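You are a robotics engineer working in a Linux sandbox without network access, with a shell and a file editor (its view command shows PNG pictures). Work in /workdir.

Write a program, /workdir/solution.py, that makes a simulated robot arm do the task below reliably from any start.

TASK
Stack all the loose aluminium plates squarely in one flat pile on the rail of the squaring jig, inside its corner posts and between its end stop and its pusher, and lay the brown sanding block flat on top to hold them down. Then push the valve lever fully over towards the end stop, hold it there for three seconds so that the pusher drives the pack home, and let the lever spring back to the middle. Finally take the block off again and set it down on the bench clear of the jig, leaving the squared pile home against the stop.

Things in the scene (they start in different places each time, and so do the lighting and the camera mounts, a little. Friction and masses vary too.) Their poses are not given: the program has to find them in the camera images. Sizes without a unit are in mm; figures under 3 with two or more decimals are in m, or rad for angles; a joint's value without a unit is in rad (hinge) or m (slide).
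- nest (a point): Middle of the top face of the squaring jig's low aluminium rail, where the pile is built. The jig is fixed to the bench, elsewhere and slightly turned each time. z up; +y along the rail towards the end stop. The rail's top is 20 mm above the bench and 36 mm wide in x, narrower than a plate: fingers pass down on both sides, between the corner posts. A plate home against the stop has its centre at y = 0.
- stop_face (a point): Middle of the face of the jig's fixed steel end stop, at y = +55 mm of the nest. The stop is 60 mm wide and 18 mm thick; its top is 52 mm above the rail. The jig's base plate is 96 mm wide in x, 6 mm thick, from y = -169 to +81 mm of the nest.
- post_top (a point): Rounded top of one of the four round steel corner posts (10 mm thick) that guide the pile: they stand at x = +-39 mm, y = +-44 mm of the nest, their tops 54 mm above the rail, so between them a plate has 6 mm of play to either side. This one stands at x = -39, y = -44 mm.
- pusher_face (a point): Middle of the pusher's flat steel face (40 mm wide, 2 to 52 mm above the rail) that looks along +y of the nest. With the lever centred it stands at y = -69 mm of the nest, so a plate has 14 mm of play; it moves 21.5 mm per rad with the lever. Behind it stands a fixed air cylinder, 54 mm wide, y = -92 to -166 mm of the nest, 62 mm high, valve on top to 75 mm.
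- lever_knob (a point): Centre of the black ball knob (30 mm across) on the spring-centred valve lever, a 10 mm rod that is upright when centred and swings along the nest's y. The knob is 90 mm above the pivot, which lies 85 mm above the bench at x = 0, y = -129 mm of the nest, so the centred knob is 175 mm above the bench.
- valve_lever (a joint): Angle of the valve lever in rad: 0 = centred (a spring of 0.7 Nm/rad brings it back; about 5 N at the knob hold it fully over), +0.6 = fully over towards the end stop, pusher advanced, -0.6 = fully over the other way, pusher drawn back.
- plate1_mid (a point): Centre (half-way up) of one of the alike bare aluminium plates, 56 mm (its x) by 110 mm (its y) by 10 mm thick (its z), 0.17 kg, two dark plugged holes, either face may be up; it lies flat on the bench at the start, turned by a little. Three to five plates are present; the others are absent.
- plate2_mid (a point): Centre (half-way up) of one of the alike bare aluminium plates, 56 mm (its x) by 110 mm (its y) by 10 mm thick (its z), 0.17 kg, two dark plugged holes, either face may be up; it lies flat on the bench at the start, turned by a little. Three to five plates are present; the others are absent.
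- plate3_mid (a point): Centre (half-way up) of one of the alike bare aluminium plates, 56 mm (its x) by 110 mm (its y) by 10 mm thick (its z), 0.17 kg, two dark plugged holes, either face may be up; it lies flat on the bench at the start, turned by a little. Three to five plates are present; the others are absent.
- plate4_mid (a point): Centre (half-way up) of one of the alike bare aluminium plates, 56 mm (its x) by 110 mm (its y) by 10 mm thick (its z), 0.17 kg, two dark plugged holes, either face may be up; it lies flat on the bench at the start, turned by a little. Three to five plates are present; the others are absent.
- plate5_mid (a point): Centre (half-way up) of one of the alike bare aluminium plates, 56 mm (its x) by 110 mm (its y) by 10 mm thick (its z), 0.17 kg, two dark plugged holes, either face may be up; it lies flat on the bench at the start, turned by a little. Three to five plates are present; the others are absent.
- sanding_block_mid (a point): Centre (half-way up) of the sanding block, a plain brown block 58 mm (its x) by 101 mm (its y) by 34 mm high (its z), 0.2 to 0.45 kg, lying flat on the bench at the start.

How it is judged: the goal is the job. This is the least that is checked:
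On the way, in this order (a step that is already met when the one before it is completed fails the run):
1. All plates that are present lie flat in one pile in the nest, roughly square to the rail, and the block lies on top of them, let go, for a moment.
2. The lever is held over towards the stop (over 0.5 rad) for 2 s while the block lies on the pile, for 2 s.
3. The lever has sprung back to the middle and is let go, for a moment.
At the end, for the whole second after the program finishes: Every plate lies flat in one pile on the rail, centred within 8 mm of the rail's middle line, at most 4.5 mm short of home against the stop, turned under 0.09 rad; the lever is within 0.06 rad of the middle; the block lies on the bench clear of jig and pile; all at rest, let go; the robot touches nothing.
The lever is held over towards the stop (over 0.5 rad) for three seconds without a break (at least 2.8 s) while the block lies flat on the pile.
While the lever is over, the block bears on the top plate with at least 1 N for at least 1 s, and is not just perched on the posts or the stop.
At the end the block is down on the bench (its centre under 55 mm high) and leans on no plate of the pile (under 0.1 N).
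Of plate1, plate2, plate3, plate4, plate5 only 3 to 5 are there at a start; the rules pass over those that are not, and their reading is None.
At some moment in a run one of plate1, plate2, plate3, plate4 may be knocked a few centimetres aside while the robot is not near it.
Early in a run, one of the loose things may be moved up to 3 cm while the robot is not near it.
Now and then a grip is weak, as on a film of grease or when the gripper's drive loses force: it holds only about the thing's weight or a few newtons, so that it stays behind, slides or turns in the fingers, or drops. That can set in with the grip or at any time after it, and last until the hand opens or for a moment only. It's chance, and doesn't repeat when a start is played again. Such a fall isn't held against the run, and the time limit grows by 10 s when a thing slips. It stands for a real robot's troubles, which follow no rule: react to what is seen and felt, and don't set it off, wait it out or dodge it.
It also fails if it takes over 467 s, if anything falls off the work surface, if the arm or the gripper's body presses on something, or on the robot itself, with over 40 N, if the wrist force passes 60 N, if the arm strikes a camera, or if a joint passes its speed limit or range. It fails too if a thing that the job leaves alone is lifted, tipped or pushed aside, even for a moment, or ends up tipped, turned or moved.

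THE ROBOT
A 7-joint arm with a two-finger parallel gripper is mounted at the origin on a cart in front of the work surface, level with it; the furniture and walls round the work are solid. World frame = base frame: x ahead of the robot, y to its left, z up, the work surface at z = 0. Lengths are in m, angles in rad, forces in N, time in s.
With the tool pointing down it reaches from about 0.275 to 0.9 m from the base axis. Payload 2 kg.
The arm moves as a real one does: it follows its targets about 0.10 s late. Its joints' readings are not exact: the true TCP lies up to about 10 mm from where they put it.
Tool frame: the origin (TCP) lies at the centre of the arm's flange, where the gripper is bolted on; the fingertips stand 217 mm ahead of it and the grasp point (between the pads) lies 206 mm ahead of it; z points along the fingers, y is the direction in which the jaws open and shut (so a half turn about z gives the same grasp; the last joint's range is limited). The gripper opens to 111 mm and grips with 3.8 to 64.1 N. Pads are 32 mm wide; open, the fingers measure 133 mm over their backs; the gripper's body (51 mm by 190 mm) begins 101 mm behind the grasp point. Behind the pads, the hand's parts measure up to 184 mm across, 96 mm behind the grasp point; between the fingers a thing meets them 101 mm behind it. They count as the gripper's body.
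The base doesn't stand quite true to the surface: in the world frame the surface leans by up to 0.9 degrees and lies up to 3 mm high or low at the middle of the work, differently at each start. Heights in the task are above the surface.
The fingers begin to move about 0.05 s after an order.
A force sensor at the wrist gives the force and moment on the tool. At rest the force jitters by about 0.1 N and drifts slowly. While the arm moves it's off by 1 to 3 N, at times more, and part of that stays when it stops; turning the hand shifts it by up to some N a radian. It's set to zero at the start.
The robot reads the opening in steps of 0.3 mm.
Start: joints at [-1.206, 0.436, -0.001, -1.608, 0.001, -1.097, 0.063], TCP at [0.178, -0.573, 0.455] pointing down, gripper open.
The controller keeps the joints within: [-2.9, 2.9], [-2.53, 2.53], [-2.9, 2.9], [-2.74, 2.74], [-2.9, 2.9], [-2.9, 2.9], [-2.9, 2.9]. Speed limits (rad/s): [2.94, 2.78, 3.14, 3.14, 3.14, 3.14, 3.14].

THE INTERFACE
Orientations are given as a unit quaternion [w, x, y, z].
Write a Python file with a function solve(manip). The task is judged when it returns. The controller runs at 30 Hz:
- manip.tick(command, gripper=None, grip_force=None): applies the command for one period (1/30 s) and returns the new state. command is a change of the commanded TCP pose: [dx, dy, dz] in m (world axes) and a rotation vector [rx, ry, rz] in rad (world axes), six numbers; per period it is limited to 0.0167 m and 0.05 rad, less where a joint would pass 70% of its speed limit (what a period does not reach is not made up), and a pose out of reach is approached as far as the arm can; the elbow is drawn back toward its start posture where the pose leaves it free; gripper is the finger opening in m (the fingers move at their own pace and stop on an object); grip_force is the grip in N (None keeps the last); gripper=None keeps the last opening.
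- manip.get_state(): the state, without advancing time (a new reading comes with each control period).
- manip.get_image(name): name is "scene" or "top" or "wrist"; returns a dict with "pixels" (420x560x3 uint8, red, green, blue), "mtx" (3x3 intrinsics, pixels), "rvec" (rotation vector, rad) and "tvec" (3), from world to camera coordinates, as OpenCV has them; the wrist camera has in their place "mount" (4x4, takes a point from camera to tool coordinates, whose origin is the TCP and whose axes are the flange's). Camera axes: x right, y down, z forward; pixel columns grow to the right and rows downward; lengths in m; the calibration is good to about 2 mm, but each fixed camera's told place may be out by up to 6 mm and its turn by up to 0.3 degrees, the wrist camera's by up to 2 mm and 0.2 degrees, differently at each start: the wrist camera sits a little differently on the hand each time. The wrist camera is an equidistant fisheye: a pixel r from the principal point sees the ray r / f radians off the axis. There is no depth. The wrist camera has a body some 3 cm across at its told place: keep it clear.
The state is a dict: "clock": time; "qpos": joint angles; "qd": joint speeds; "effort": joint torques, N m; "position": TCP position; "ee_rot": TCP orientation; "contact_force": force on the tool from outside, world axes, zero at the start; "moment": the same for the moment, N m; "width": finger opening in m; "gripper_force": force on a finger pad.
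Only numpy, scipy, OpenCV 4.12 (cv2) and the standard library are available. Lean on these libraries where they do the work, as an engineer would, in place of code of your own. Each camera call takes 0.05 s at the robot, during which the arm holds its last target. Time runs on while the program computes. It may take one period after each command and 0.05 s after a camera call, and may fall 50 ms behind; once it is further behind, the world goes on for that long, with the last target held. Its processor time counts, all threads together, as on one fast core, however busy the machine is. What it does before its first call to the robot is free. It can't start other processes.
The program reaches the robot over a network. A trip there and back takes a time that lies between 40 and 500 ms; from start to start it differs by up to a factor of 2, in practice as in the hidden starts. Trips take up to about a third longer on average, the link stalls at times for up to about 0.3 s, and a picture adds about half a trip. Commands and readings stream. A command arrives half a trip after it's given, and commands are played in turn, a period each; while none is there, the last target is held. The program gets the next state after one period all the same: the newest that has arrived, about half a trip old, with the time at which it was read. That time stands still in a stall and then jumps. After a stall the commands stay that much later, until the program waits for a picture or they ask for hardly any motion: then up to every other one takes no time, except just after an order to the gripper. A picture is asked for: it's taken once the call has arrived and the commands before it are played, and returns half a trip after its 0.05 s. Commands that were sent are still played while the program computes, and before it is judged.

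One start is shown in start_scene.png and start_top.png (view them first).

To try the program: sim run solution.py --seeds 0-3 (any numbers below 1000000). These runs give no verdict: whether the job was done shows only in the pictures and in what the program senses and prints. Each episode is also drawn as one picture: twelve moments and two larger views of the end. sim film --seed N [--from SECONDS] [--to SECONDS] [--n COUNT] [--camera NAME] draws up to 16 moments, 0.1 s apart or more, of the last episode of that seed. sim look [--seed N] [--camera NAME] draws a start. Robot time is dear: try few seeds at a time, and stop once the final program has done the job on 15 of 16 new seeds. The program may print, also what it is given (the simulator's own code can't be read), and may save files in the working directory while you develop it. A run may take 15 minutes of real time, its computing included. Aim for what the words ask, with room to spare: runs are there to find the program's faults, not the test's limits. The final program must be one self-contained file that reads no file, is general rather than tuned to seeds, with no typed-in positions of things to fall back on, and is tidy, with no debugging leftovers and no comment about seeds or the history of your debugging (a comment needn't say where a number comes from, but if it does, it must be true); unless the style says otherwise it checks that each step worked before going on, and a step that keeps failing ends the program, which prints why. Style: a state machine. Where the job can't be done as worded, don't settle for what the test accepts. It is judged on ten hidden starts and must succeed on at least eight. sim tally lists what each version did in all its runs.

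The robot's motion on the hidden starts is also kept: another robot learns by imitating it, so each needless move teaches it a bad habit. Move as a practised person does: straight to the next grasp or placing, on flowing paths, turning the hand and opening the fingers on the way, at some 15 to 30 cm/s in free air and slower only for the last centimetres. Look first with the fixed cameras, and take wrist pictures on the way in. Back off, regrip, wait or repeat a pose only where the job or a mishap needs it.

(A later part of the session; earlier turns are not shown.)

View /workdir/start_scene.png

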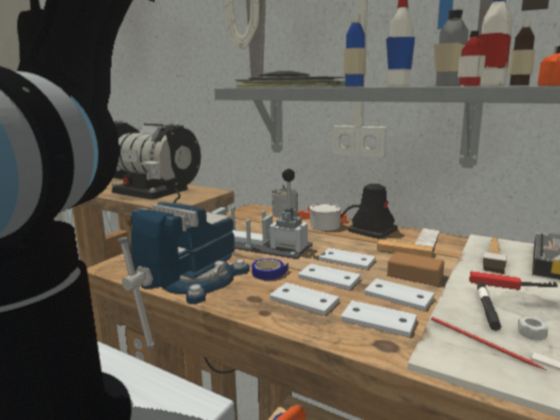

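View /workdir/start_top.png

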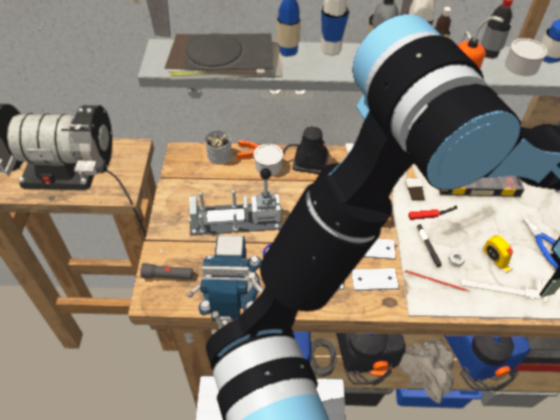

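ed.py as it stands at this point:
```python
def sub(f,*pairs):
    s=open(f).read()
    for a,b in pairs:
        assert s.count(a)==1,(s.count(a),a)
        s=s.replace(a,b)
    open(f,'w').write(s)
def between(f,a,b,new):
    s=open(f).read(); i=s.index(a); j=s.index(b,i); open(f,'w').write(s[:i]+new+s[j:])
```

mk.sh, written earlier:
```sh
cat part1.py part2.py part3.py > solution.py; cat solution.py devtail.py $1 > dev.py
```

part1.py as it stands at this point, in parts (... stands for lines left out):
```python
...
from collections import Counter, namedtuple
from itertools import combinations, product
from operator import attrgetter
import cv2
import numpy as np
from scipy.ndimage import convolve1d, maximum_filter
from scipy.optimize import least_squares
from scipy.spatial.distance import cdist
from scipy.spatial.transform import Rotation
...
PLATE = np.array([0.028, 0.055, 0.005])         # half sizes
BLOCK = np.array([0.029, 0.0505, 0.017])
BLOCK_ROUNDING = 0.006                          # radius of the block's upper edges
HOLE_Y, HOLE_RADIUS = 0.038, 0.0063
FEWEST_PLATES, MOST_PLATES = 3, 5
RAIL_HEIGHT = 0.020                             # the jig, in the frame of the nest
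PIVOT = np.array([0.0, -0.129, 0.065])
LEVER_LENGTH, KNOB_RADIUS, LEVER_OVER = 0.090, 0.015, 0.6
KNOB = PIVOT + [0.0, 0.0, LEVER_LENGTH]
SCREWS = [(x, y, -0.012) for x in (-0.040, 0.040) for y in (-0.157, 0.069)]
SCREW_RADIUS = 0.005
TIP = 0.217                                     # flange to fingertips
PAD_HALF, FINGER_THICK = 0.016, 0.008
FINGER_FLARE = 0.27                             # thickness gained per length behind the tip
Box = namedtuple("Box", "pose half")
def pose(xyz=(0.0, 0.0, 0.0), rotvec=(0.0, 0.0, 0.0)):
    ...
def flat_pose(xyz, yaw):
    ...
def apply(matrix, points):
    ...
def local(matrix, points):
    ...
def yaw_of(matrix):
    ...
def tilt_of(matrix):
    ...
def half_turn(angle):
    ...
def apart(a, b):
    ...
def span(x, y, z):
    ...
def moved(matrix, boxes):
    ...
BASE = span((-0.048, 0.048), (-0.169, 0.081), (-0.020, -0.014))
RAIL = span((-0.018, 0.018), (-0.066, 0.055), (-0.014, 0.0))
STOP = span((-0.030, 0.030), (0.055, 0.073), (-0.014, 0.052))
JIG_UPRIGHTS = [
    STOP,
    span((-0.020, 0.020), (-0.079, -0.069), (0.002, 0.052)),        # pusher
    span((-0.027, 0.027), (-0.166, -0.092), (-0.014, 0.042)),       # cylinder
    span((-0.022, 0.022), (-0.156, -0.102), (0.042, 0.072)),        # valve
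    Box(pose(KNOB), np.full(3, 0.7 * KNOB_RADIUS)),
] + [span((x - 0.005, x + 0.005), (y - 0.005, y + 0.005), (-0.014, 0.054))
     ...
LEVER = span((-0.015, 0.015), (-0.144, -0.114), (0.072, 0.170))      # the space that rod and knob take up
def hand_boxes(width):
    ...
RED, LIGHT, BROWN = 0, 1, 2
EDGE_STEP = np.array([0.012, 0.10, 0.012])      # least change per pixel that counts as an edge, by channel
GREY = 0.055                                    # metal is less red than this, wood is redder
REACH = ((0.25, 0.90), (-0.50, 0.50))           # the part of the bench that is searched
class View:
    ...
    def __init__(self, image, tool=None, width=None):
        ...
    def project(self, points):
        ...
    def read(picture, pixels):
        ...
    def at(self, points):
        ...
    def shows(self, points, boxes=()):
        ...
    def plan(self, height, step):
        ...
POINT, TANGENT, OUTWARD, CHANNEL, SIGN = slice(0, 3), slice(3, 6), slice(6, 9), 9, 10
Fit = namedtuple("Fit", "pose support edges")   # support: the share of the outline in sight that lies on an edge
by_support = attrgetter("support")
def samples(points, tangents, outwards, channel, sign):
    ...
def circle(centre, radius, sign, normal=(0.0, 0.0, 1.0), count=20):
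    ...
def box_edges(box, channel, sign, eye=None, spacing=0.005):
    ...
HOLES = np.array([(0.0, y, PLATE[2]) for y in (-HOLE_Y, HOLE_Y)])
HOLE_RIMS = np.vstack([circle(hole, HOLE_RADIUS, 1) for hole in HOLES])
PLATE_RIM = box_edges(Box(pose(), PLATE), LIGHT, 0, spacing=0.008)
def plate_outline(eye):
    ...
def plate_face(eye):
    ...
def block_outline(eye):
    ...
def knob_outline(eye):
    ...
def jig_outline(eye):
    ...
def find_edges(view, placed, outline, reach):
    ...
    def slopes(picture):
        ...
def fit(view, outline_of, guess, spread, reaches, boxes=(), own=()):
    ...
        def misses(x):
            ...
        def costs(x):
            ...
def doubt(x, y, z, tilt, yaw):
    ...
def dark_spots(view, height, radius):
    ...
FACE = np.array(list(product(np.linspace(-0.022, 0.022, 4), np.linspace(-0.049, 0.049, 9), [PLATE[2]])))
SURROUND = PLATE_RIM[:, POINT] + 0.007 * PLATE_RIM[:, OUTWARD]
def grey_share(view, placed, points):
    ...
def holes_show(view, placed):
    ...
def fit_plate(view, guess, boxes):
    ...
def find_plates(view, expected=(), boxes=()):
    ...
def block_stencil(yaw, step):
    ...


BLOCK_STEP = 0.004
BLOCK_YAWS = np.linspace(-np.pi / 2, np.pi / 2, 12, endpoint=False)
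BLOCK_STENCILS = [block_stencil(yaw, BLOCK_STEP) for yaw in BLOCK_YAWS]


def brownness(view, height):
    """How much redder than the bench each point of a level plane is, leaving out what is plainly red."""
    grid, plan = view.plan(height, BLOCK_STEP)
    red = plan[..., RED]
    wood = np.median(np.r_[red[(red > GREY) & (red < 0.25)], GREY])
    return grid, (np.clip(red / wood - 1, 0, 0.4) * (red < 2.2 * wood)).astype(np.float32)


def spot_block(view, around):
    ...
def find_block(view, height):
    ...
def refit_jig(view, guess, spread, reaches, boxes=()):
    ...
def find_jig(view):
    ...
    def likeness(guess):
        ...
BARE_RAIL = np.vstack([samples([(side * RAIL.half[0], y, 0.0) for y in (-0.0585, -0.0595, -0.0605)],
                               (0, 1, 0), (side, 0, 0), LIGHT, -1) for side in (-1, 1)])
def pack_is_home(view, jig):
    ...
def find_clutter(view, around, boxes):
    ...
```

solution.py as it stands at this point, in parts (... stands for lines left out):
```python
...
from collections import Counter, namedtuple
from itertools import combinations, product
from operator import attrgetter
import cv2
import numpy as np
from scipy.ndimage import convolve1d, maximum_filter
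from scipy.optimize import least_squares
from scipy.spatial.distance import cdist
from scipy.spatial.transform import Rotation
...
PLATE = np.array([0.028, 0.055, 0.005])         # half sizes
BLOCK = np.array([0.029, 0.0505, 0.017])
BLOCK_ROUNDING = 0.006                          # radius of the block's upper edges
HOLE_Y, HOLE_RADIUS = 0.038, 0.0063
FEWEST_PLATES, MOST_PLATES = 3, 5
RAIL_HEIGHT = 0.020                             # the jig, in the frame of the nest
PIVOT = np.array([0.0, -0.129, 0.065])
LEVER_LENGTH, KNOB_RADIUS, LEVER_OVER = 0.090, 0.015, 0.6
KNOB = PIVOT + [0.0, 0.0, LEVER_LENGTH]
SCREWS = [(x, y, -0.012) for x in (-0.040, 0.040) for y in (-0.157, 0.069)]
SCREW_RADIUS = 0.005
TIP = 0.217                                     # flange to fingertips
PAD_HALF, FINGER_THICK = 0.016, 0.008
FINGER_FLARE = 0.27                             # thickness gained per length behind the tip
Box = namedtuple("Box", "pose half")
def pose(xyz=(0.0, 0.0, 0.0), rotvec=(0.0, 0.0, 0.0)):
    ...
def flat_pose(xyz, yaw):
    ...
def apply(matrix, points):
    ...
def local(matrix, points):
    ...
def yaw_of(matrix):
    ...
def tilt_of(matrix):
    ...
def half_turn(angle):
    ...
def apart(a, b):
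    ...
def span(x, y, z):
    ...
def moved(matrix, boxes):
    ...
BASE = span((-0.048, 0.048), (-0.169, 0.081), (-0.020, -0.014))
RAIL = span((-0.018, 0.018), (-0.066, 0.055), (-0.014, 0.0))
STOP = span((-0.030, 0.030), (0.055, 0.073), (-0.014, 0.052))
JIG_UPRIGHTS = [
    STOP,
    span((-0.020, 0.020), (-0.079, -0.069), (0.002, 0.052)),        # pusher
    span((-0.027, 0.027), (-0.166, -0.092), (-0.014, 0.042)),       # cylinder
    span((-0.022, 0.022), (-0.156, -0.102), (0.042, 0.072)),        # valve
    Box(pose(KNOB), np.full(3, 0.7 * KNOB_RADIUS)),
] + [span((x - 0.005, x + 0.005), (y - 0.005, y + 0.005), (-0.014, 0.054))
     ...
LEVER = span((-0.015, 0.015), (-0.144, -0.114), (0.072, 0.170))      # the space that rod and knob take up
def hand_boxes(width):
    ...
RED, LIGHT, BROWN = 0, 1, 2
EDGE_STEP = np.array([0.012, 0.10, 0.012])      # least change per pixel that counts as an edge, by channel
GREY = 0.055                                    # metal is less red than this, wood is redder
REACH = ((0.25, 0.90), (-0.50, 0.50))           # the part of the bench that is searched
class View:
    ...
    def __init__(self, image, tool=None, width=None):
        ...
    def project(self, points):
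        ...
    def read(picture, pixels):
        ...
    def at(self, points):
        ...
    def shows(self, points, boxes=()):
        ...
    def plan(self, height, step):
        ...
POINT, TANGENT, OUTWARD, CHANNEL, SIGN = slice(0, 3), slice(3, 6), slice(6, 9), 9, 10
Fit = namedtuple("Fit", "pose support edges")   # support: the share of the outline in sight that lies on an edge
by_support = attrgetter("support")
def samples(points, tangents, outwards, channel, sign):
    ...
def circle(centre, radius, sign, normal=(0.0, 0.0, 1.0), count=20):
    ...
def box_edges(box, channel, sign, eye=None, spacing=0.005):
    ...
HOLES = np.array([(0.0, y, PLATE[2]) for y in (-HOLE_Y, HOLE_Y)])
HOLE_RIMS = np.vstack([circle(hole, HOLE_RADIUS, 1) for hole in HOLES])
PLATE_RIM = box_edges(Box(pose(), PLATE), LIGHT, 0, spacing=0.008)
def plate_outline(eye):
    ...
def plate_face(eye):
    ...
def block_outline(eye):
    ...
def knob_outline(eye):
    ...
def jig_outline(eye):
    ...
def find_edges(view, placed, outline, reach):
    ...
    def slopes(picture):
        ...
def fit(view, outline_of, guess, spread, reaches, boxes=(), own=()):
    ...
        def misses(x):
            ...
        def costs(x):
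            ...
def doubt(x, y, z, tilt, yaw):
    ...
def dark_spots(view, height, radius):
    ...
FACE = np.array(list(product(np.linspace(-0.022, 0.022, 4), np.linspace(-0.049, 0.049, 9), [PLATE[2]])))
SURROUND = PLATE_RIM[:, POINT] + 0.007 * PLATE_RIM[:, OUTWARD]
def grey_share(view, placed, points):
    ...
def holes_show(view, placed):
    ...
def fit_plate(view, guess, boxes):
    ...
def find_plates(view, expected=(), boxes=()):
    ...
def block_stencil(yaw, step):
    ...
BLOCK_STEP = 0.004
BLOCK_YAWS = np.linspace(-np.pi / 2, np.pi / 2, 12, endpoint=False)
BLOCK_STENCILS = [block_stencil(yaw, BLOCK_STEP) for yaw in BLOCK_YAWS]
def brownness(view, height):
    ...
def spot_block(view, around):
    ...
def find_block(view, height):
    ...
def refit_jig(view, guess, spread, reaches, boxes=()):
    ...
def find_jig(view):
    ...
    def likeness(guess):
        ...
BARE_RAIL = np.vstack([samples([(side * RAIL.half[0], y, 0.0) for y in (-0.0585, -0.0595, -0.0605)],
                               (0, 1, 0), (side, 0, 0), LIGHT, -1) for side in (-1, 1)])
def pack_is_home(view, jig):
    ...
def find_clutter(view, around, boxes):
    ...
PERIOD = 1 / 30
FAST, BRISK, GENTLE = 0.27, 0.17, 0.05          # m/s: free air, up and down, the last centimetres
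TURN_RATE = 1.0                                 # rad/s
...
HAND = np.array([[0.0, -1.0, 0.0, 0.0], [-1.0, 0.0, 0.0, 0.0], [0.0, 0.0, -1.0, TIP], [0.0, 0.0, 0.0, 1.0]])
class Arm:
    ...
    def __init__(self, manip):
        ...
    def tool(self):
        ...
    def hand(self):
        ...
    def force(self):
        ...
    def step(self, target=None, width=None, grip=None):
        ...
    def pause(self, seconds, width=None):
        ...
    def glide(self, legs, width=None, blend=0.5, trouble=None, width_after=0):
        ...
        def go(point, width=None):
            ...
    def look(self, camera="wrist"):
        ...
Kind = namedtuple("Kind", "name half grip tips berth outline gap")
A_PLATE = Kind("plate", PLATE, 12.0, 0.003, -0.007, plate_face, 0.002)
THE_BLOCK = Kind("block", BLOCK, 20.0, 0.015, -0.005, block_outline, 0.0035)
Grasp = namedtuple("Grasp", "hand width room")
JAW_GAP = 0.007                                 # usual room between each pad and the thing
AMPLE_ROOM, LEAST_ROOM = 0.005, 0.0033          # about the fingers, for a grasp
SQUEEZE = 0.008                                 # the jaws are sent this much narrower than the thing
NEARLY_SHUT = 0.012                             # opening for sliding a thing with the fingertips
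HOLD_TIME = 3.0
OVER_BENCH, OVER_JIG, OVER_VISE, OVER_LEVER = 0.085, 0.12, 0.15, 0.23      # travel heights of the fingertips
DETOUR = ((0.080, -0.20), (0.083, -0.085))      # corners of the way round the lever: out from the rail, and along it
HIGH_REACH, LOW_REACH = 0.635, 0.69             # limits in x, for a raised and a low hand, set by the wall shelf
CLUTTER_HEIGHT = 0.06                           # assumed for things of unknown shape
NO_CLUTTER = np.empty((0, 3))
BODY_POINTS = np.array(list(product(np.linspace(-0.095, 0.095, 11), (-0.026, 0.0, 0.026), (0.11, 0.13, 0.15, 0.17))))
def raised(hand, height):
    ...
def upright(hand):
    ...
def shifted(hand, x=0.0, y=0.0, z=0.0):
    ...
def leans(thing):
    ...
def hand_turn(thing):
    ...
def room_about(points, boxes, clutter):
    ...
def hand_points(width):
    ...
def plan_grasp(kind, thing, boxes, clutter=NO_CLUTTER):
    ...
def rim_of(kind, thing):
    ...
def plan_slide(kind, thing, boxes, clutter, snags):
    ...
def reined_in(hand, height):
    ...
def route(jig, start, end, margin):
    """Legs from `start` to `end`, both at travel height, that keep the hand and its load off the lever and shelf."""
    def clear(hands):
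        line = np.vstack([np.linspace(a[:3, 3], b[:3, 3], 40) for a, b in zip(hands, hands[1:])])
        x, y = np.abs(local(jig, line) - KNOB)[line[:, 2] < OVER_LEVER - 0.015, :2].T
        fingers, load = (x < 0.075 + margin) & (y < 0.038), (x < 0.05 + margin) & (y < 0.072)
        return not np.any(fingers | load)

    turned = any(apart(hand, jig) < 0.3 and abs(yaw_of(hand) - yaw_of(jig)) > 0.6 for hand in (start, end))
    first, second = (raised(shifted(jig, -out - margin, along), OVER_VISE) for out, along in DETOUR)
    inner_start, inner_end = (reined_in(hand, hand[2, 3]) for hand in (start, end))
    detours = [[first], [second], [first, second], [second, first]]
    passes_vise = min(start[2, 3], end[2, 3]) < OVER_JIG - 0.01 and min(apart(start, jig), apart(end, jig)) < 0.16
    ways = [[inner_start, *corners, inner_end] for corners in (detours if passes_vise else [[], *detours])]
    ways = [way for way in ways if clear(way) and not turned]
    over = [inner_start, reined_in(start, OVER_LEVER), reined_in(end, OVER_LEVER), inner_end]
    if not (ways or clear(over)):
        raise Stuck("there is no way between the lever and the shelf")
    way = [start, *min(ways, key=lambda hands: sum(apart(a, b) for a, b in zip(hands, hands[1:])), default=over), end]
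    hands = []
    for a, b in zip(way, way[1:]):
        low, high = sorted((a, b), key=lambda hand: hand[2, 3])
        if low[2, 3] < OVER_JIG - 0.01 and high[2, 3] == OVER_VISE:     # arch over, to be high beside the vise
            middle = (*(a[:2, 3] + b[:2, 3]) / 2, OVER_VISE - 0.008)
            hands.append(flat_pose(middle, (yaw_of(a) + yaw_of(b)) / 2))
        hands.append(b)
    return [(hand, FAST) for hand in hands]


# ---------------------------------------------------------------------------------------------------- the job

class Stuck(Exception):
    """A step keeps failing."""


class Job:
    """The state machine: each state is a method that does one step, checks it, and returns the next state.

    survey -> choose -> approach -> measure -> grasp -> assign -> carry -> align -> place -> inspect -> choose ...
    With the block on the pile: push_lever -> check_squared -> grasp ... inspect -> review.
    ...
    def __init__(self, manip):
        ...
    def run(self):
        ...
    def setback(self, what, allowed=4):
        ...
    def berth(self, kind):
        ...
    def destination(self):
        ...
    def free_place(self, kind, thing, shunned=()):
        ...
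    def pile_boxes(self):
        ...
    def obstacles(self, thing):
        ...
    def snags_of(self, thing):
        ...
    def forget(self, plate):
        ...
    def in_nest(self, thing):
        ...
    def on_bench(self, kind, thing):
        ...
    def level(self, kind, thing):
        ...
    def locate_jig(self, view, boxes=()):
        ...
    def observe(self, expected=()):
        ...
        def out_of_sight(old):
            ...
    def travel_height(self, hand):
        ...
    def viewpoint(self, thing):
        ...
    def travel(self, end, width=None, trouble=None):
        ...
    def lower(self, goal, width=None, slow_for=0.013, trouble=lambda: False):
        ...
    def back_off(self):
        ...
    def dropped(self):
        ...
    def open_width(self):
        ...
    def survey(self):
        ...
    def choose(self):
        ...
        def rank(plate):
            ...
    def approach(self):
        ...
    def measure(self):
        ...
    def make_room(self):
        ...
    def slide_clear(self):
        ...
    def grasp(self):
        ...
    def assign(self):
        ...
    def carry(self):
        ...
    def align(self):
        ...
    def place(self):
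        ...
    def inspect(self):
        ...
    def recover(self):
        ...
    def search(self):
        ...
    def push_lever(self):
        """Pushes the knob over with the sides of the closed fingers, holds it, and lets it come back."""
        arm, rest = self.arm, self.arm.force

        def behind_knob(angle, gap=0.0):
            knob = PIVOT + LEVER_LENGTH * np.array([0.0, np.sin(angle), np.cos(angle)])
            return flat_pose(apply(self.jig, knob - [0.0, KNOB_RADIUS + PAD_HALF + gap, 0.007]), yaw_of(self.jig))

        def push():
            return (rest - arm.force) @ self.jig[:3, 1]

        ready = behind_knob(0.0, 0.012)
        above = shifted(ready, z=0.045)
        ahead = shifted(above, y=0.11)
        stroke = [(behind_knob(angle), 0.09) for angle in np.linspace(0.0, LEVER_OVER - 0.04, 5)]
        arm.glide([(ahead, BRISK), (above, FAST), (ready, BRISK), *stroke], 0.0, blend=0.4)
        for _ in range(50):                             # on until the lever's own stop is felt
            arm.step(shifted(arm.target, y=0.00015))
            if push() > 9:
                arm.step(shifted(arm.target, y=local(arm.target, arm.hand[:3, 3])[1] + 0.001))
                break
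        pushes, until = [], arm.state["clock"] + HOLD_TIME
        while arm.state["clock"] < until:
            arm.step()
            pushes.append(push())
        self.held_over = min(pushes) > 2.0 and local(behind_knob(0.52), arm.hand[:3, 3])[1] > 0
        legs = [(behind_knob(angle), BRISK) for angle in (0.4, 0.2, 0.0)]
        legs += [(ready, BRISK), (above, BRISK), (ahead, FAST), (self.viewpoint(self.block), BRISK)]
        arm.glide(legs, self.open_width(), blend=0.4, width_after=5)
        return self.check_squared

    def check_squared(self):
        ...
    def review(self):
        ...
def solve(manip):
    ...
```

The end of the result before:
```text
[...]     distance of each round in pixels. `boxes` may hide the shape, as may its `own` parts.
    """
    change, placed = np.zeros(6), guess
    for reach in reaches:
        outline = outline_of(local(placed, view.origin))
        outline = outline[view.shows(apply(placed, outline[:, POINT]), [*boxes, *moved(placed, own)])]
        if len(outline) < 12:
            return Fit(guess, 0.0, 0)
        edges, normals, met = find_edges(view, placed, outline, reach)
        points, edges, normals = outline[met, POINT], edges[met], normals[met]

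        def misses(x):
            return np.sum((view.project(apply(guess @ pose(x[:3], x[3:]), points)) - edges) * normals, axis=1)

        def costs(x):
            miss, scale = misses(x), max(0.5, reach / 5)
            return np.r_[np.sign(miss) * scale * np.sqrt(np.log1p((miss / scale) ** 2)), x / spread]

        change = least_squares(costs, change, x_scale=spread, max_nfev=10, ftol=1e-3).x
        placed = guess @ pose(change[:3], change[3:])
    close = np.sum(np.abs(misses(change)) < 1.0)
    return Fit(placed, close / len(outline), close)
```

```bash
cd /workdir && cp solution.py v1.py && sh mk.sh && sim run dev.py --seeds 112,115 2>&1 | grep -v "measure\|align" | tail -60; ls -t d | head -60; cat t16.py t15.py viz.py; sed -n 480,600p solution.py
```

```text
seed 112: ran (77.73 s, 2.19 s of it while the program computed)
  peaks (forces smoothed over 0.04 s; joint_speed as a share of its limit): {'wrist_N': 14.99, 'joint_speed': 0.24}
  printed:
    0.0 survey F0 (511.8 -258.8 4.7|-0.01 0.00 0.134) (611.2 -258.6 4.8|-0.00 0.00 0.155) (401.5 -253.4 4.0|-0.01 0.00 0.097) jig(590.1 177.7 19.7|-0.00 0.00 -0.073) block(602.0 -116.0 17.0|0.00 0.00 0.000) tag 5900_1777
    11.9 inspect F3 n=1/3 loose 2 top (-0.0 -7.2 3.6|-0.00 0.02 0.004)
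    23.6 inspect F2 n=2/3 loose 1 top (1.5 -7.6 14.6|-0.00 0.02 0.004)
    35.5 inspect F2 n=3/3 loose 0 top (1.3 -7.3 25.3|-0.00 0.02 0.001)
    45.4 inspect F3 n=3/3 loose 0 top (1.3 -7.3 25.3|-0.00 0.02 0.001) block(1.0 -5.0 47.7|-0.00 0.02 0.004)
    47.0 push_lever F14 
    56.6 s: the pack was not driven home
    56.6 push_lever F15 
    72.0 inspect F2 n=3/3 loose 0 top (1.3 -7.3 25.3|-0.00 0.02 0.001) block(40.5 -285.8 -1.5|0.00 0.03 0.182)
    Done: 3 plates are squared against the stop and the block is back on the bench.
    73.4 review F3 n=3/3 loose 0 top (2.0 -1.0 25.0|-0.00 -0.00 0.000) block(40.9 -285.8 -1.0|-0.00 0.02 0.183)
seed 115: ran (102.92 s, 2.49 s of it while the program computed)
  peaks (forces smoothed over 0.04 s; joint_speed as a share of its limit): {'wrist_N': 14.06, 'joint_speed': 0.24}
  printed:
    0.0 survey F0 (405.7 -262.1 4.7|-0.00 0.00 -0.095) (510.6 -262.1 4.9|-0.00 0.00 0.062) (406.2 -121.1 4.6|-0.00 0.00 0.055) jig(592.1 174.8 19.7|0.00 0.00 0.111) block(638.0 -252.0 17.0|0.00 0.00 0.000) tag 5921_1747
    4.0 grasp F13 
    10.8 inspect F2 n=1/3 loose 2 top (0.0 -7.2 4.2|0.00 0.01 -0.000)
    14.9 grasp F10 
    20.8 inspect F2 n=2/3 loose 1 top (1.4 -6.7 15.7|0.00 0.01 -0.002)
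    31.7 inspect F2 n=3/3 loose 0 top (1.6 -7.5 26.2|0.00 0.01 -0.000)
    42.2 inspect F4 n=3/3 loose 0 top (1.6 -7.5 26.2|0.00 0.01 -0.000) block(1.4 -6.0 48.0|-0.00 0.01 0.000)
    43.8 push_lever F14 
    60.5 s: the block is not where it was put
    59.1 inspect F3 n=3/3 loose 0 top (1.6 -7.5 26.2|0.00 0.01 -0.000) block(1.3 0.6 49.2|-0.00 0.01 0.002)
    60.5 search F4 n=3/3 loose 0 top (1.6 -7.5 26.2|0.00 0.01 -0.000) block(-218.6 -277.9 -3.9|-0.00 0.01 -0.037)
    69.7 s: the block is not where it was put
    68.3 inspect F3 n=3/3 loose 0 top (1.6 -7.5 26.2|0.00 0.01 -0.000) block(-217.4 -278.8 1.9|-0.00 0.01 -0.035)
    69.7 search F2 n=3/3 loose 0 top (1.6 -7.5 26.2|0.00 0.01 -0.000) block(-217.2 -278.9 -3.3|-0.00 0.01 -0.050)
    78.9 s: the block is not where it was put
    77.5 inspect F3 n=3/3 loose 0 top (1.6 -7.5 26.2|0.00 0.01 -0.000) block(-216.4 -279.7 2.1|-0.00 0.01 -0.047)
    78.9 search F2 n=3/3 loose 0 top (1.6 -7.5 26.2|0.00 0.01 -0.000) block(-215.1 -278.0 -3.1|-0.00 0.01 -0.039)
    88.1 s: the block is not where it was put
    86.7 inspect F4 n=3/3 loose 0 top (1.6 -7.5 26.2|0.00 0.01 -0.000) block(-213.6 -278.9 2.6|-0.00 0.01 -0.036)
    88.1 search F2 n=3/3 loose 0 top (1.6 -7.5 26.2|0.00 0.01 -0.000) block(-212.2 -279.4 -0.9|-0.00 0.01 -0.046)
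    94.2 s: the block slipped from the fingers
    101.3 s: the block is not where it was put
    STUCK the block is not where it was put, 5 times
seed 112 drawn, picture: /workdir/pics/film_62_112.png
seed 115 drawn, picture: /workdir/pics/film_62_115.png
2 run
run_5921_1747.pkl
run_5900_1777.pkl
run_5791_1678.pkl
run_6084_1836.pkl
run_5770_1781.pkl
run_5979_1727.pkl
run_5744_1902.pkl
run_5954_1593.pkl
run_5791_1679.pkl
run_5878_2009.pkl
run_5838_1877.pkl
run_6090_1906.pkl
run_5932_1911.pkl
run_5923_1477.pkl
run_5973_1763.pkl
run_5974_1763.pkl
run_5932_1910.pkl
run_5812_1948.pkl
run_5838_1513.pkl
run_6053_1598.pkl
run_5971_1612.pkl
run_6075_1638.pkl
run_5993_1938.pkl
run_5994_1939.pkl
run_5928_1672.pkl
run_5722_1577.pkl
run_5877_1644.pkl
run_5967_1843.pkl
run_5962_1713.pkl
run_5820_1995.pkl
run_6008_1599.pkl
run_5877_1645.pkl
run_None.pkl
run_6009_1599.pkl
held_179921996544.png
held_179921996535.png
held_179921996357.png
held_179921996275.png
p1_17992194199.pkl
p0_17992192517.pkl
p0_17992192511.pkl
import pickle,glob,time,solution as S
from viz import *
rng=np.random.default_rng(0)
class J(S.Job):
    def __init__(s,jig): s.jig=jig;s.jig_seen_close=False;s.stacked=0;s.block_on_pile=False;s.block=None
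for f in sorted(glob.glob('d/run_[0-9]*')):
    P,log=pickle.load(open(f,'rb')); al=[p for p in P if p[3]=='align']
    jig=S.find_jig(S.View(P[1][1])); c,im,s,nm=al[0]; v=S.View(im,toolof(s),s['width']); hand=v.tool@S.HAND; R=[];t=time.time()
    for k in range(1):
        j=J(S.shifted(jig,*(rng.uniform(-.008,.008,2)*(k>0)))); ok=j.locate_jig(v,[S.Box(hand@S.pose((0,0,.001)),S.PLATE+.002)]); R.append(j.jig[:3,3] if ok else [np.nan]*3)
    dt=(time.time()-t)/6; rooms=[]
    for c,im,s,nm in P:
        if nm=='measure' and s['position'][1]<-.03:
            v=S.View(im,toolof(s),s['width']); pl=S.find_plates(v); b=S.find_block(v,.017); bx=[S.Box(p,S.PLATE) for p in pl]+([S.Box(b,S.BLOCK)] if b is not None else [])
            t=min(bx,key=lambda p:S.apart(p.pose,v.tool)); cl=S.find_clutter(v,S.apply(t.pose,(0,0,-t.half[2])),bx); rooms.append(min(99,1e3*S.room_about(S.apply(t.pose,S.hand_points(.07)),[],cl)))
    print(f,(np.ptp(R,axis=0)*1e3).round(1),'%.2fs'%dt,'min room %.0f'%min(rooms+[99]))
import pickle,solution as S
from viz import *
out=[]
for f in open('last.txt').read().split():
    P,log=pickle.load(open('d/'+f,'rb')); al=[p for p in P if p[3]=='align']
    jig=S.find_jig(S.View(P[1][1])); c,im,s,nm=al[0]; v=S.View(im,toolof(s),s['width']); hand=v.tool@S.HAND
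    r=S.refit_jig(v,jig,S.doubt(.015,.015,.01,.01,.05),(24,12,5,2),[S.Box(hand@S.pose((0,0,.001)),S.PLATE+.002)])
    print(f,fmt(jig),fmt(r.pose),r[1:],'dur %.0f'%log[-1][3]['clock'])
    if al[1][2]['clock']-s['clock']<4:
        o=cv2.resize(im['pixels'][...,::-1],None,fx=2,fy=2); draw(S,o,v,r.pose,S.jig_outline,(0,0,255)); draw(S,o,v,jig,S.jig_outline,(0,255,0)); out.append(o)
    for c,im,s,nm in P:
        if nm=='measure' and 57<s['clock']<58.2 and s['position'][0]<.38:
            v=S.View(im,toolof(s),s['width']); p=S.find_plates(v)[0]; cl=S.find_clutter(v,S.apply(p,(0,0,-.005)),[S.Box(p,S.PLATE)]); o=cv2.resize(im['pixels'][...,::-1],None,fx=2,fy=2)
            for u in v.project(cl): cv2.circle(o,tuple((u*2).astype(int)),2,(0,0,255),-1)
            out.append(o)
cv2.imwrite('m.png',np.hstack(out))
import numpy as np,cv2
from scipy.spatial.transform import Rotation as Ro
def toolof(s):
    q=s['ee_rot']; T=np.eye(4);T[:3,:3]=Ro.from_quat([*q[1:],q[0]]).as_matrix();T[:3,3]=s['position'];return T
def fmt(T):
    if T is None: return None
    e=Ro.from_matrix(T[:3,:3]).as_euler('xyz'); return '(%.1f %.1f %.1f | %.3f %.3f %.3f)'%(*(T[:3,3]*1e3),*e)
def draw(S,o,v,T,ol,col,k=2,own=()):
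    if T is None: return
    P=S.apply(T,ol(S.local(T,v.origin))[:,:3]); ok=v.shows(P,S.moved(T,own))
    for u,g in zip(v.project(P),ok): cv2.circle(o,tuple(((u+.5)*k-.5).round().astype(int)),1,col if g else (0,0,0),-1)
# the thing it grasps. The wrist camera is on its -y side.
HAND = np.array([[0.0, -1.0, 0.0, 0.0], [-1.0, 0.0, 0.0, 0.0], [0.0, 0.0, -1.0, TIP], [0.0, 0.0, 0.0, 1.0]])


class Arm:
    """Streams smooth hand motions to the robot and takes pictures."""

    def __init__(self, manip):
        self.manip = manip
        self.state = manip.get_state()
        self.target = self.hand

    @property
    def tool(self):
        return pose(self.state["position"], Rotation.from_quat(np.roll(self.state["ee_rot"], -1)).as_rotvec())

    @property
    def hand(self):
        return self.tool @ HAND

    @property
    def force(self):
        return np.array(self.state["contact_force"])

    def step(self, target=None, width=None, grip=None):
        """One control period, with the hand sent to `target`."""
        target = self.target if target is None else target
        before, after = (hand @ np.linalg.inv(HAND) for hand in (self.target, target))
        turn = Rotation.from_matrix(after[:3, :3] @ before[:3, :3].T).as_rotvec()
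        self.state = self.manip.tick(np.r_[after[:3, 3] - before[:3, 3], turn], gripper=width, grip_force=grip)
        self.target = target

    def pause(self, seconds, width=None):
        for _ in range(round(seconds / PERIOD)):
            self.step(width=width)
            width = None

    def glide(self, legs, width=None, blend=0.5, trouble=None, width_after=0):
        """Flows through `legs`, pairs of hand pose and speed, rounding the corners over `blend` seconds.

        The fingers are sent to `width` once `width_after` legs are done.
        Brakes and returns False as soon as `trouble()` is true.
        """
        start = self.target[:3, :3]
        knots = np.array([np.r_[hand[:3, 3], Rotation.from_matrix(hand[:3, :3] @ start.T).as_rotvec()]
                          for hand in [self.target, *(hand for hand, _ in legs)]])
        moves = np.diff(knots, axis=0)
        spans = np.maximum(np.linalg.norm(moves[:, :3], axis=1) / [speed for _, speed in legs],
                           np.linalg.norm(moves[:, 3:], axis=1) / TURN_RATE)
        times = np.r_[0.0, np.cumsum(spans + 1e-6)]
        side = round(blend / PERIOD / 2)
        clock = PERIOD * np.arange(1 - side, np.ceil(times[-1] / PERIOD) + side)
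        order_at = np.searchsorted(clock, times[width_after]) if width_after else 0
        window = np.hanning(2 * side + 1)
        path = convolve1d(np.column_stack([np.interp(clock, times, column) for column in knots.T]),
                          window / window.sum(), axis=0, mode="nearest")

        def go(point, width=None):
            hand = pose(point[:3], point[3:])
            hand[:3, :3] = hand[:3, :3] @ start
            self.step(hand, width)

        for k, point in enumerate(path):
            go(point, width if k == order_at else None)
            if trouble is not None and trouble():
                pace = point - path[max(k - 1, 0)]
                for share in np.cumsum([0.75, 0.5, 0.25]):
                    go(point + share * pace)
                return False
        return True

    def look(self, camera="wrist"):
        if camera != "wrist":
            return View(self.manip.get_image(camera))
        self.pause(0.1)
        image = self.manip.get_image(camera)
        self.state = self.manip.get_state()
        for _ in range(15):                             # in a stall the reading may be older than the picture
            if np.linalg.norm(self.hand[:3, 3] - self.target[:3, 3]) < 0.004:
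                break
            self.step()
        else:
            self.target = self.hand
        return View(image, self.tool, self.state["width"])


# ---------------------------------------------------------------------------------------------------- planning

# What differs between the things to be carried: half sizes, grip in N, height of the fingertips over the thing's
# underside, its place along the rail, its outline when held, and the gap at which it is let go (the arm is too
# stiff to press it down).
Kind = namedtuple("Kind", "name half grip tips berth outline gap")
A_PLATE = Kind("plate", PLATE, 12.0, 0.003, -0.007, plate_face, 0.002)
THE_BLOCK = Kind("block", BLOCK, 20.0, 0.015, -0.005, block_outline, 0.0035)

Grasp = namedtuple("Grasp", "hand width room")

JAW_GAP = 0.007                                 # usual room between each pad and the thing
AMPLE_ROOM, LEAST_ROOM = 0.005, 0.0033          # about the fingers, for a grasp
SQUEEZE = 0.008                                 # the jaws are sent this much narrower than the thing
NEARLY_SHUT = 0.012                             # opening for sliding a thing with the fingertips
HOLD_TIME = 3.0
OVER_BENCH, OVER_JIG, OVER_VISE, OVER_LEVER = 0.085, 0.12, 0.15, 0.23      # travel heights of the fingertips
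DETOUR = ((0.080, -0.20), (0.083, -0.085))      # corners of the way round the lever: out from the rail, and along it
HIGH_REACH, LOW_REACH = 0.635, 0.69             # limits in x, for a raised and a low hand, set by the wall shelf
CLUTTER_HEIGHT = 0.06                           # assumed for things of unknown shape
NO_CLUTTER = np.empty((0, 3))
BODY_POINTS = np.array(list(product(np.linspace(-0.095, 0.095, 11), (-0.026, 0.0, 0.026), (0.11, 0.13, 0.15, 0.17))))


def raised(hand, height):
    """The pose made upright at another height."""
    return flat_pose((*hand[:2, 3], height), yaw_of(hand))


def upright(hand):
    return raised(hand, hand[2, 3])


def shifted(hand, x=0.0, y=0.0, z=0.0):
    return hand @ pose((x, y, z))
```

```bash
cd /workdir && cat > t17.py <<'E'
import pickle,solution as S
from viz import *
from scipy.ndimage import maximum_filter
out=[]
P,log=pickle.load(open('d/run_5921_1747.pkl','rb'))
for c,im,s,nm in P:
    if 59<s['clock']<71 and nm in('inspect','search','measure'):
        v=S.View(im,toolof(s),s['width']); grid,brown=S.brownness(v,.017)
        sc=np.array([cv2.filter2D(brown,-1,st,borderType=cv2.BORDER_CONSTANT) for st in S.BLOCK_STENCILS]); score,yaws=sc.max(0),S.BLOCK_YAWS[sc.argmax(0)]
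        pk=(score==maximum_filter(score,15))&(score>max(.15,.7*score.max()))
        o=cv2.resize(im['pixels'][...,::-1],None,fx=2,fy=2)
        print(nm,s['clock'],score.max(),pk.sum())
        for ce,y in zip(grid[pk],yaws[pk]):
            f=S.fit(v,S.block_outline,S.flat_pose(ce,y),S.doubt(.02,.02,.02,.01,.3),(14,6,2)); print('  ',ce,y,fmt(f.pose),f[1:]); draw(S,o,v,f.pose,S.block_outline,(0,0,255))
        r=cv2.resize(np.clip(v.channels[...,0]*800,0,255).astype(np.uint8),None,fx=2,fy=2)
        if len(out)<3: out.append(np.vstack([o[250:600,400:750],cv2.cvtColor(r,8)[250:600,400:750]]))
cv2.imwrite('m.png',np.hstack(out))
P,log=pickle.load(open('d/run_5900_1777.pkl','rb'))
jig=None;out=[]
for c,im,s,nm in P:
    if c=='top': jig=S.find_jig(S.View(im))
    if nm in('check_squared','review'):
        v=S.View(im,toolof(s),s['width']); bx=S.moved(jig,[S.span((-.03,.03),(-.065,.055),(0,.064))])
        jig=S.refit_jig(v,jig,S.doubt(.01,.01,.01,.005,.03),(12,6,3,2),bx).pose
        e,_,met=S.find_edges(v,jig,S.BARE_RAIL,3); print(nm,s['clock'],met,np.linalg.norm(e-v.project(S.apply(jig,S.BARE_RAIL[:,:3])),axis=1).round(1))
        o=cv2.resize(im['pixels'][...,::-1],None,fx=6,fy=6); draw(S,o,v,jig,lambda e:S.BARE_RAIL,(0,0,255),6); u=(v.project(S.apply(jig,(0,-.06,0)))*6).astype(int); out.append(o[u[1]-200:u[1]+200,u[0]-200:u[0]+200])
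cv2.imwrite('m2.png',np.hstack(out))
L=[l for l in log if l[0]=='push_lever']
f0=np.array(L[0][3]['contact_force'])
for l in L[:290:6]: print('%.1f'%l[3]['clock'],(np.array(l[3]['contact_force'])-f0).round(1),(S.local(jig,(toolof(l[3])@S.HAND)[:3,3])*1e3).round(1))
E
python3 t17.py
```

View /workdir/m.png

View /workdir/m2.png

```text
inspect 60.5167 0.28551584 3
   [ 0.35872244 -0.1594899   0.017     ] -1.5707963267948966 (369.8 -163.7 38.6 | -0.000 0.002 -1.606) (np.float64(0.28205128205128205), np.int64(33))
   [ 0.43072244 -0.1554899   0.017     ] -1.5707963267948966 (432.2 -149.7 19.7 | -0.000 0.001 -1.665) (np.float64(0.20175438596491227), np.int64(23))
   [ 0.41072244 -0.1154899   0.017     ] -0.2617993877991496 (411.0 -125.0 19.9 | 0.000 0.001 -0.245) (np.float64(0.211864406779661), np.int64(25))
search 62.2333 0.29832366 1
   [ 0.41094276 -0.12376028  0.017     ] 0.0 (409.8 -121.9 10.8 | 0.000 -0.000 0.048) (np.float64(0.9901960784313726), np.int64(101))
measure 64.0333 0.29353553 3
   [ 0.36116348 -0.13516861  0.017     ] -1.5707963267948966 (363.4 -135.4 15.1 | -0.001 0.002 -1.572) (np.float64(0.4067796610169492), np.int64(48))
   [ 0.41316348 -0.12316861  0.017     ] 0.0 (411.0 -122.7 16.6 | 0.001 -0.000 0.050) (np.float64(0.9803921568627451), np.int64(100))
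   [ 0.40916348 -0.08716861  0.017     ] 0.0 (409.7 -92.1 17.9 | 0.002 0.002 0.036) (np.float64(0.4915254237288136), np.int64(58))
inspect 69.7333 0.28436053 3
   [ 0.35878697 -0.159604    0.017     ] -1.5707963267948966 (371.2 -161.6 40.6 | 0.000 0.000 -1.567) (np.float64(0.2672413793103448), np.int64(31))
   [ 0.43078697 -0.155604    0.017     ] -1.5707963267948966 (433.1 -150.6 22.2 | -0.000 0.002 -1.651) (np.float64(0.24107142857142858), np.int64(27))
   [ 0.41478697 -0.119604    0.017     ] -0.2617993877991496 (413.7 -124.0 19.8 | -0.000 0.001 -0.114) (np.float64(0.211864406779661), np.int64(25))
check_squared 56.5667 [False False  True False False False] [0.4 0.4 0.1 2.5 2.7 0.9]
check_squared 66.425 [ True  True  True  True  True  True] [0.  0.  0.  0.3 0.3 0.3]
review 75.9583 [ True  True  True  True  True  True] [0.2 0.2 0.2 0.3 0.3 0.3]
47.1 [0. 0. 0.] [  4.   -4.4 145.6]
47.3 [ 0.1 -0.  -0.2] [  4.   -4.4 145.6]
47.5 [-0.  -0.  -0.2] [  4.   -4.4 145.6]
47.7 [-0.5  0.4 -0.2] [  3.5  -8.2 148.3]
47.9 [-0.4 -1.2 -0.3] [  2.2 -29.7 166. ]
48.1 [0.1 0.5 1.3] [  1.9 -60.9 188.2]
48.3 [-0.3  1.9  1.3] [   0.4 -109.5  193.4]
48.5 [ 1.1 -0.7  0.1] [   0.6 -155.8  191.6]
48.7 [ 0.1 -0.8  0.6] [   1.3 -175.2  175. ]
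48.9 [-0.3 -0.5 -0.4] [  -1.8 -165.5  146.3]
49.1 [-0.3 -0.8  2.1] [  -1.5 -146.7  145.9]
49.3 [-0.7 -2.4  2.9] [  -0.2 -129.1  142.2]
49.5 [-0.3 -3.8  3. ] [  -0.2 -114.8  134.5]
49.7 [-0.5 -3.6  3.4] [  -0.4 -112.4  133. ]
49.9 [-0.6 -3.9  2.4] [  -0.4 -112.1  133. ]
50.1 [-0.3 -5.3 -0.3] [  -0.4 -111.6  132.9]
50.3 [ 0.3 -6.9 -3.5] [  -0.5 -111.1  132.9]
50.5 [ 0.7 -8.1 -6.4] [  -0.5 -110.7  132.9]
50.7 [ 0.9 -8.7 -7.6] [  -0.5 -110.3  132.9]
50.9 [ 0.4 -8.9 -7.5] [  -0.6 -109.6  132.9]
51.1 [ 0.8 -9.9 -9.2] [  -0.7 -109.   132.9]
51.3 [ 0.1 -7.2 -5.6] [  -0.8 -108.7  132.9]
51.5 [-1.  -5.  -0.3] [  -0.7 -109.4  132.8]
51.7 [-0.8 -5.4 -0.9] [  -0.7 -109.2  132.8]
51.9 [-0.7 -5.5 -1.2] [  -0.7 -109.2  132.8]
52.1 [-0.9 -5.4 -1.1] [  -0.7 -109.1  132.7]
52.3 [-0.9 -5.5 -1.4] [  -0.7 -109.1  132.7]
52.5 [-1.3 -5.7 -2.1] [  -0.7 -109.2  132.8]
52.7 [-1.4 -5.9 -2.1] [  -0.7 -109.1  132.8]
52.9 [-1.2 -5.8 -2.1] [  -0.7 -109.1  132.8]
53.1 [-1.1 -5.9 -2. ] [  -0.7 -109.1  132.8]
53.3 [-1.3 -5.9 -2.2] [  -0.7 -109.   132.7]
53.5 [-1.  -5.7 -1.9] [  -0.7 -109.   132.7]
53.7 [-1.  -5.9 -1.9] [  -0.7 -109.   132.7]
53.9 [-1.  -5.8 -2.1] [  -0.7 -109.   132.7]
54.1 [-0.7 -6.  -2.6] [  -0.7 -109.   132.8]
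54.3 [-0.8 -5.9 -2.4] [  -0.7 -109.1  132.8]
54.5 [-0.1 -3.4 -2.7] [  -0.7 -112.4  134.2]
54.7 [-0.1 -0.8 -0.6] [   0.  -138.1  143.8]
54.9 [ 0.6 -1.   0.6] [  -0.7 -167.1  151.7]
55.1 [-1.4 -1.8  0.8] [  -0.2 -172.8  175.5]
55.3 [-1.5 -1.8  1.3] [   2.  -142.2  194.5]
55.5 [0.8 0.6 0.9] [  1.  -81.7 193.1]
55.7 [0.  0.3 1. ] [  1.3 -50.3 179.4]
55.9 [-0.7 -0.8 -0.9] [  1.2 -34.6 145.2]
56.8 [-0.1 -0.2 -0.1] [  1.4  -5.1 101.2]
57.0 [ 0.  -0.2 -0.1] [  1.5  -5.3 101.2]
57.2 [-0.   0.1 -1.4] [  1.4  -6.7 102.2]
57.4 [ 0.8 -0.5 -1.4] [  1.6 -14.1 114.8]
```

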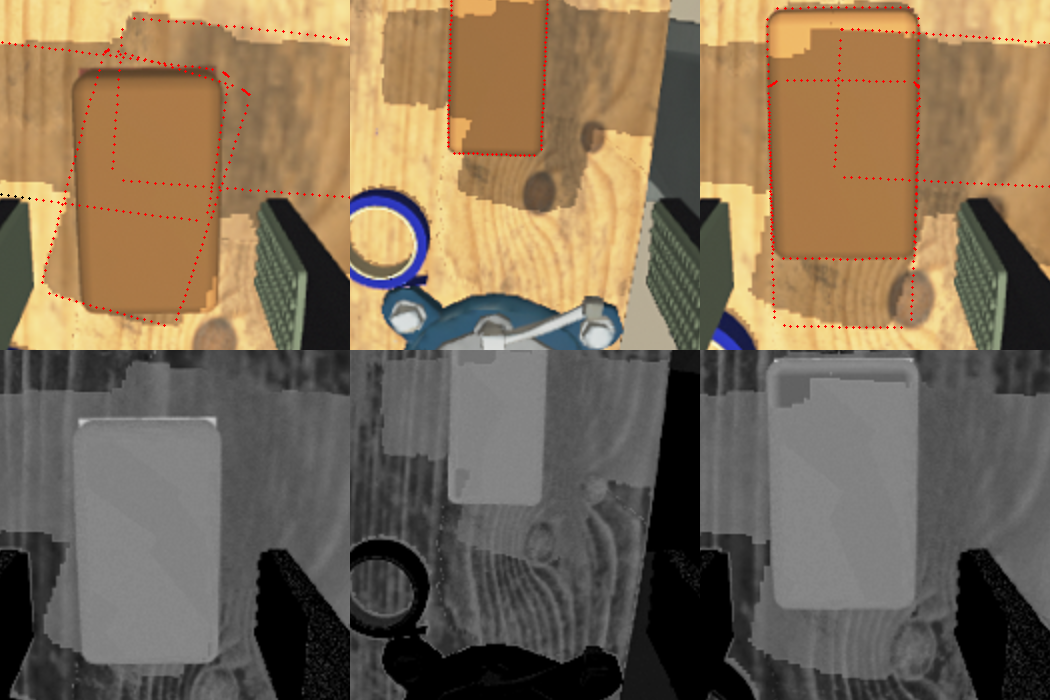

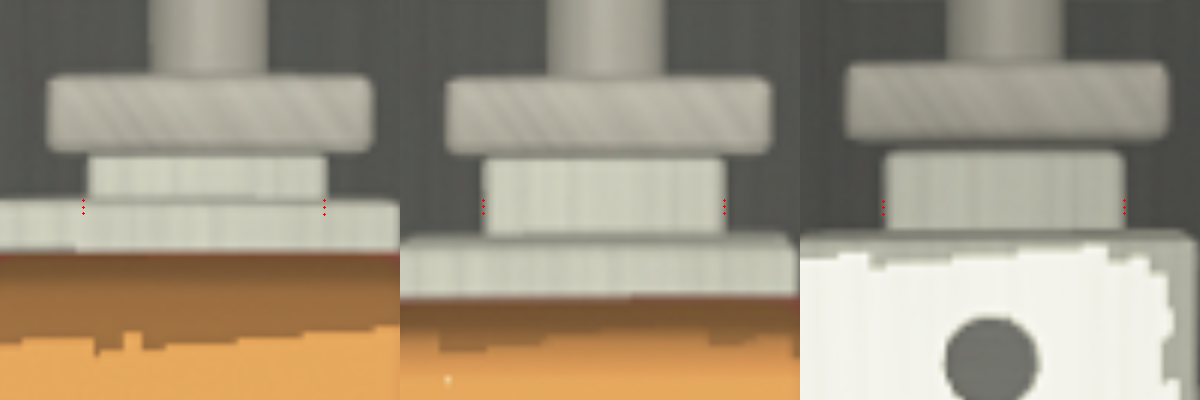

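```bash
cd /workdir && cat > e.py <<'E'
from ed import *
import glob
def where(old):
    return [f for f in ('part1.py','part2.py','part3.py') if old in open(f).read()][0]
def s(old,new): sub(where(old),(old,new))
s('''def brownness(view, height):
    """How much redder than the bench each point of a level plane is, leaving out what is plainly red."""''',
'''def brownness(view, height, most=0.4):
    """How much redder than the bench each point of a level plane is, leaving out what is plainly red."""''')
s('np.clip(red / wood - 1, 0, 0.4)','np.clip(red / wood - 1, 0, most)')
E
python3 - <<'E'
import pickle,glob,sys
sys.path.insert(0,'/workdir')
import os; os.chdir('/workdir')
import solution as S
from viz import *
for f in sorted(glob.glob('d/run_[0-9]*')):
    P,log=pickle.load(open(f,'rb')); r=[]
    for c,im,s,nm in P:
        if c=='wrist' and nm=='measure' and s['position'][1]<-.03:
            v=S.View(im,toolof(s),s['width']); b=S.find_block(v,.017)
            if b is None: continue
            g,p=v.plan(.017,.004); red=p[...,0]; px=v.read(im['pixels'][...,0].astype(np.float32),v.project(g)); m=(red>S.GREY)&(red<.25)
            r.append((np.median(red[m]),np.median(red[m&(px<245)]),np.median(v.at(S.apply(b,S.FACE*[.8,.8,3.4]))[:,0]),np.mean(px[m]>245)))
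    if r: print(f,np.round(np.median(r,axis=0),3))
E
```

```bash
cd /workdir && sim film --seed 112 --from 54.6 --to 56.4 --n 8 --camera top; grep -n "def room_about" -A14 solution.py; grep -n "def rim_of" -A6 solution.py
```

```text
d/run_5722_1577.pkl [0.104 0.104 0.154 0.003]
d/run_5744_1902.pkl [0.112 0.112 0.164 0.001]
d/run_5770_1781.pkl [0.106 0.106 0.165 0.002]
d/run_5791_1678.pkl [0.117 0.117 0.164 0.   ]
d/run_5791_1679.pkl [0.117 0.117 0.165 0.   ]
d/run_5812_1948.pkl [0.114 0.114 0.165 0.   ]
d/run_5820_1995.pkl [0.129 0.129 0.187 0.001]
d/run_5838_1513.pkl [0.126 0.126 0.178 0.001]
d/run_5838_1877.pkl [0.122 0.122 0.176 0.   ]
d/run_5877_1644.pkl [0.11  0.11  0.153 0.004]
d/run_5877_1645.pkl [0.117 0.117 0.171 0.   ]
d/run_5878_2009.pkl [0.1   0.1   0.146 0.009]
d/run_5900_1777.pkl [0.112 0.112 0.145 0.008]
d/run_5921_1747.pkl [0.091 0.091 0.165 0.003]
d/run_5923_1477.pkl [0.118 0.118 0.175 0.   ]
d/run_5928_1672.pkl [0.112 0.112 0.167 0.   ]
d/run_5932_1910.pkl [0.115 0.115 0.171 0.   ]
d/run_5932_1911.pkl [0.108 0.108 0.166 0.   ]
d/run_5954_1593.pkl [0.133 0.133 0.185 0.   ]
d/run_5962_1713.pkl [0.108 0.109 0.162 0.002]
d/run_5967_1843.pkl [0.115 0.115 0.174 0.002]
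d/run_5971_1612.pkl [0.126 0.128 0.188 0.013]
d/run_5973_1763.pkl [0.122 0.122 0.178 0.   ]
d/run_5974_1763.pkl [0.123 0.123 0.178 0.   ]
d/run_5979_1727.pkl [0.123 0.123 0.171 0.007]
d/run_5993_1938.pkl [0.118 0.118 0.174 0.002]
d/run_5994_1939.pkl [0.115 0.115 0.172 0.003]
d/run_6008_1599.pkl [0.105 0.105 0.149 0.001]
d/run_6053_1598.pkl [0.128 0.128 0.178 0.   ]
d/run_6075_1638.pkl [0.115 0.115 0.169 0.   ]
d/run_6084_1836.pkl [0.119 0.119 0.173 0.   ]
d/run_6090_1906.pkl [0.113 0.113 0.162 0.   ]
```

```text
picture: /workdir/pics/part_5_112.png
612:def room_about(points, boxes, clutter):
613-    """Least distance from the points to the boxes and the clutter, negative inside a box."""
614-    least = np.inf
615-    for box in boxes:
616-        beyond = np.abs(local(box.pose, points)) - box.half
617-        least = min(least, np.min(np.linalg.norm(np.maximum(beyond, 0), axis=1) + np.minimum(beyond.max(axis=1), 0)))
618-    if len(clutter):
619-        least = min(least, cdist(points[points[:, 2] < CLUTTER_HEIGHT, :2], clutter[:, :2]).min(initial=np.inf))
620-    return least
621-
622-
623-def hand_points(width):
624-    """Points on the fingers and the gripper's body, in the hand frame."""
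625-    side, back, y, up = np.array(list(product((-1, 1), (0, 0.5, 1), np.linspace(-PAD_HALF, PAD_HALF, 5),
626-                                              np.r_[0.005, np.arange(0.0, 0.11, 0.01)]))).T
647:def rim_of(kind, thing):
648-    """Points round the thing's sides, just above its underside."""
649-    return apply(thing, PLATE_RIM[:, POINT] / PLATE * kind.half * [1, 1, -0.7])
650-
651-
652-def plan_slide(kind, thing, boxes, clutter, snags):
653-    """A hand pose just over a hemmed-in thing, and the shortest shift that gives it room for the fingers; or None."""
```

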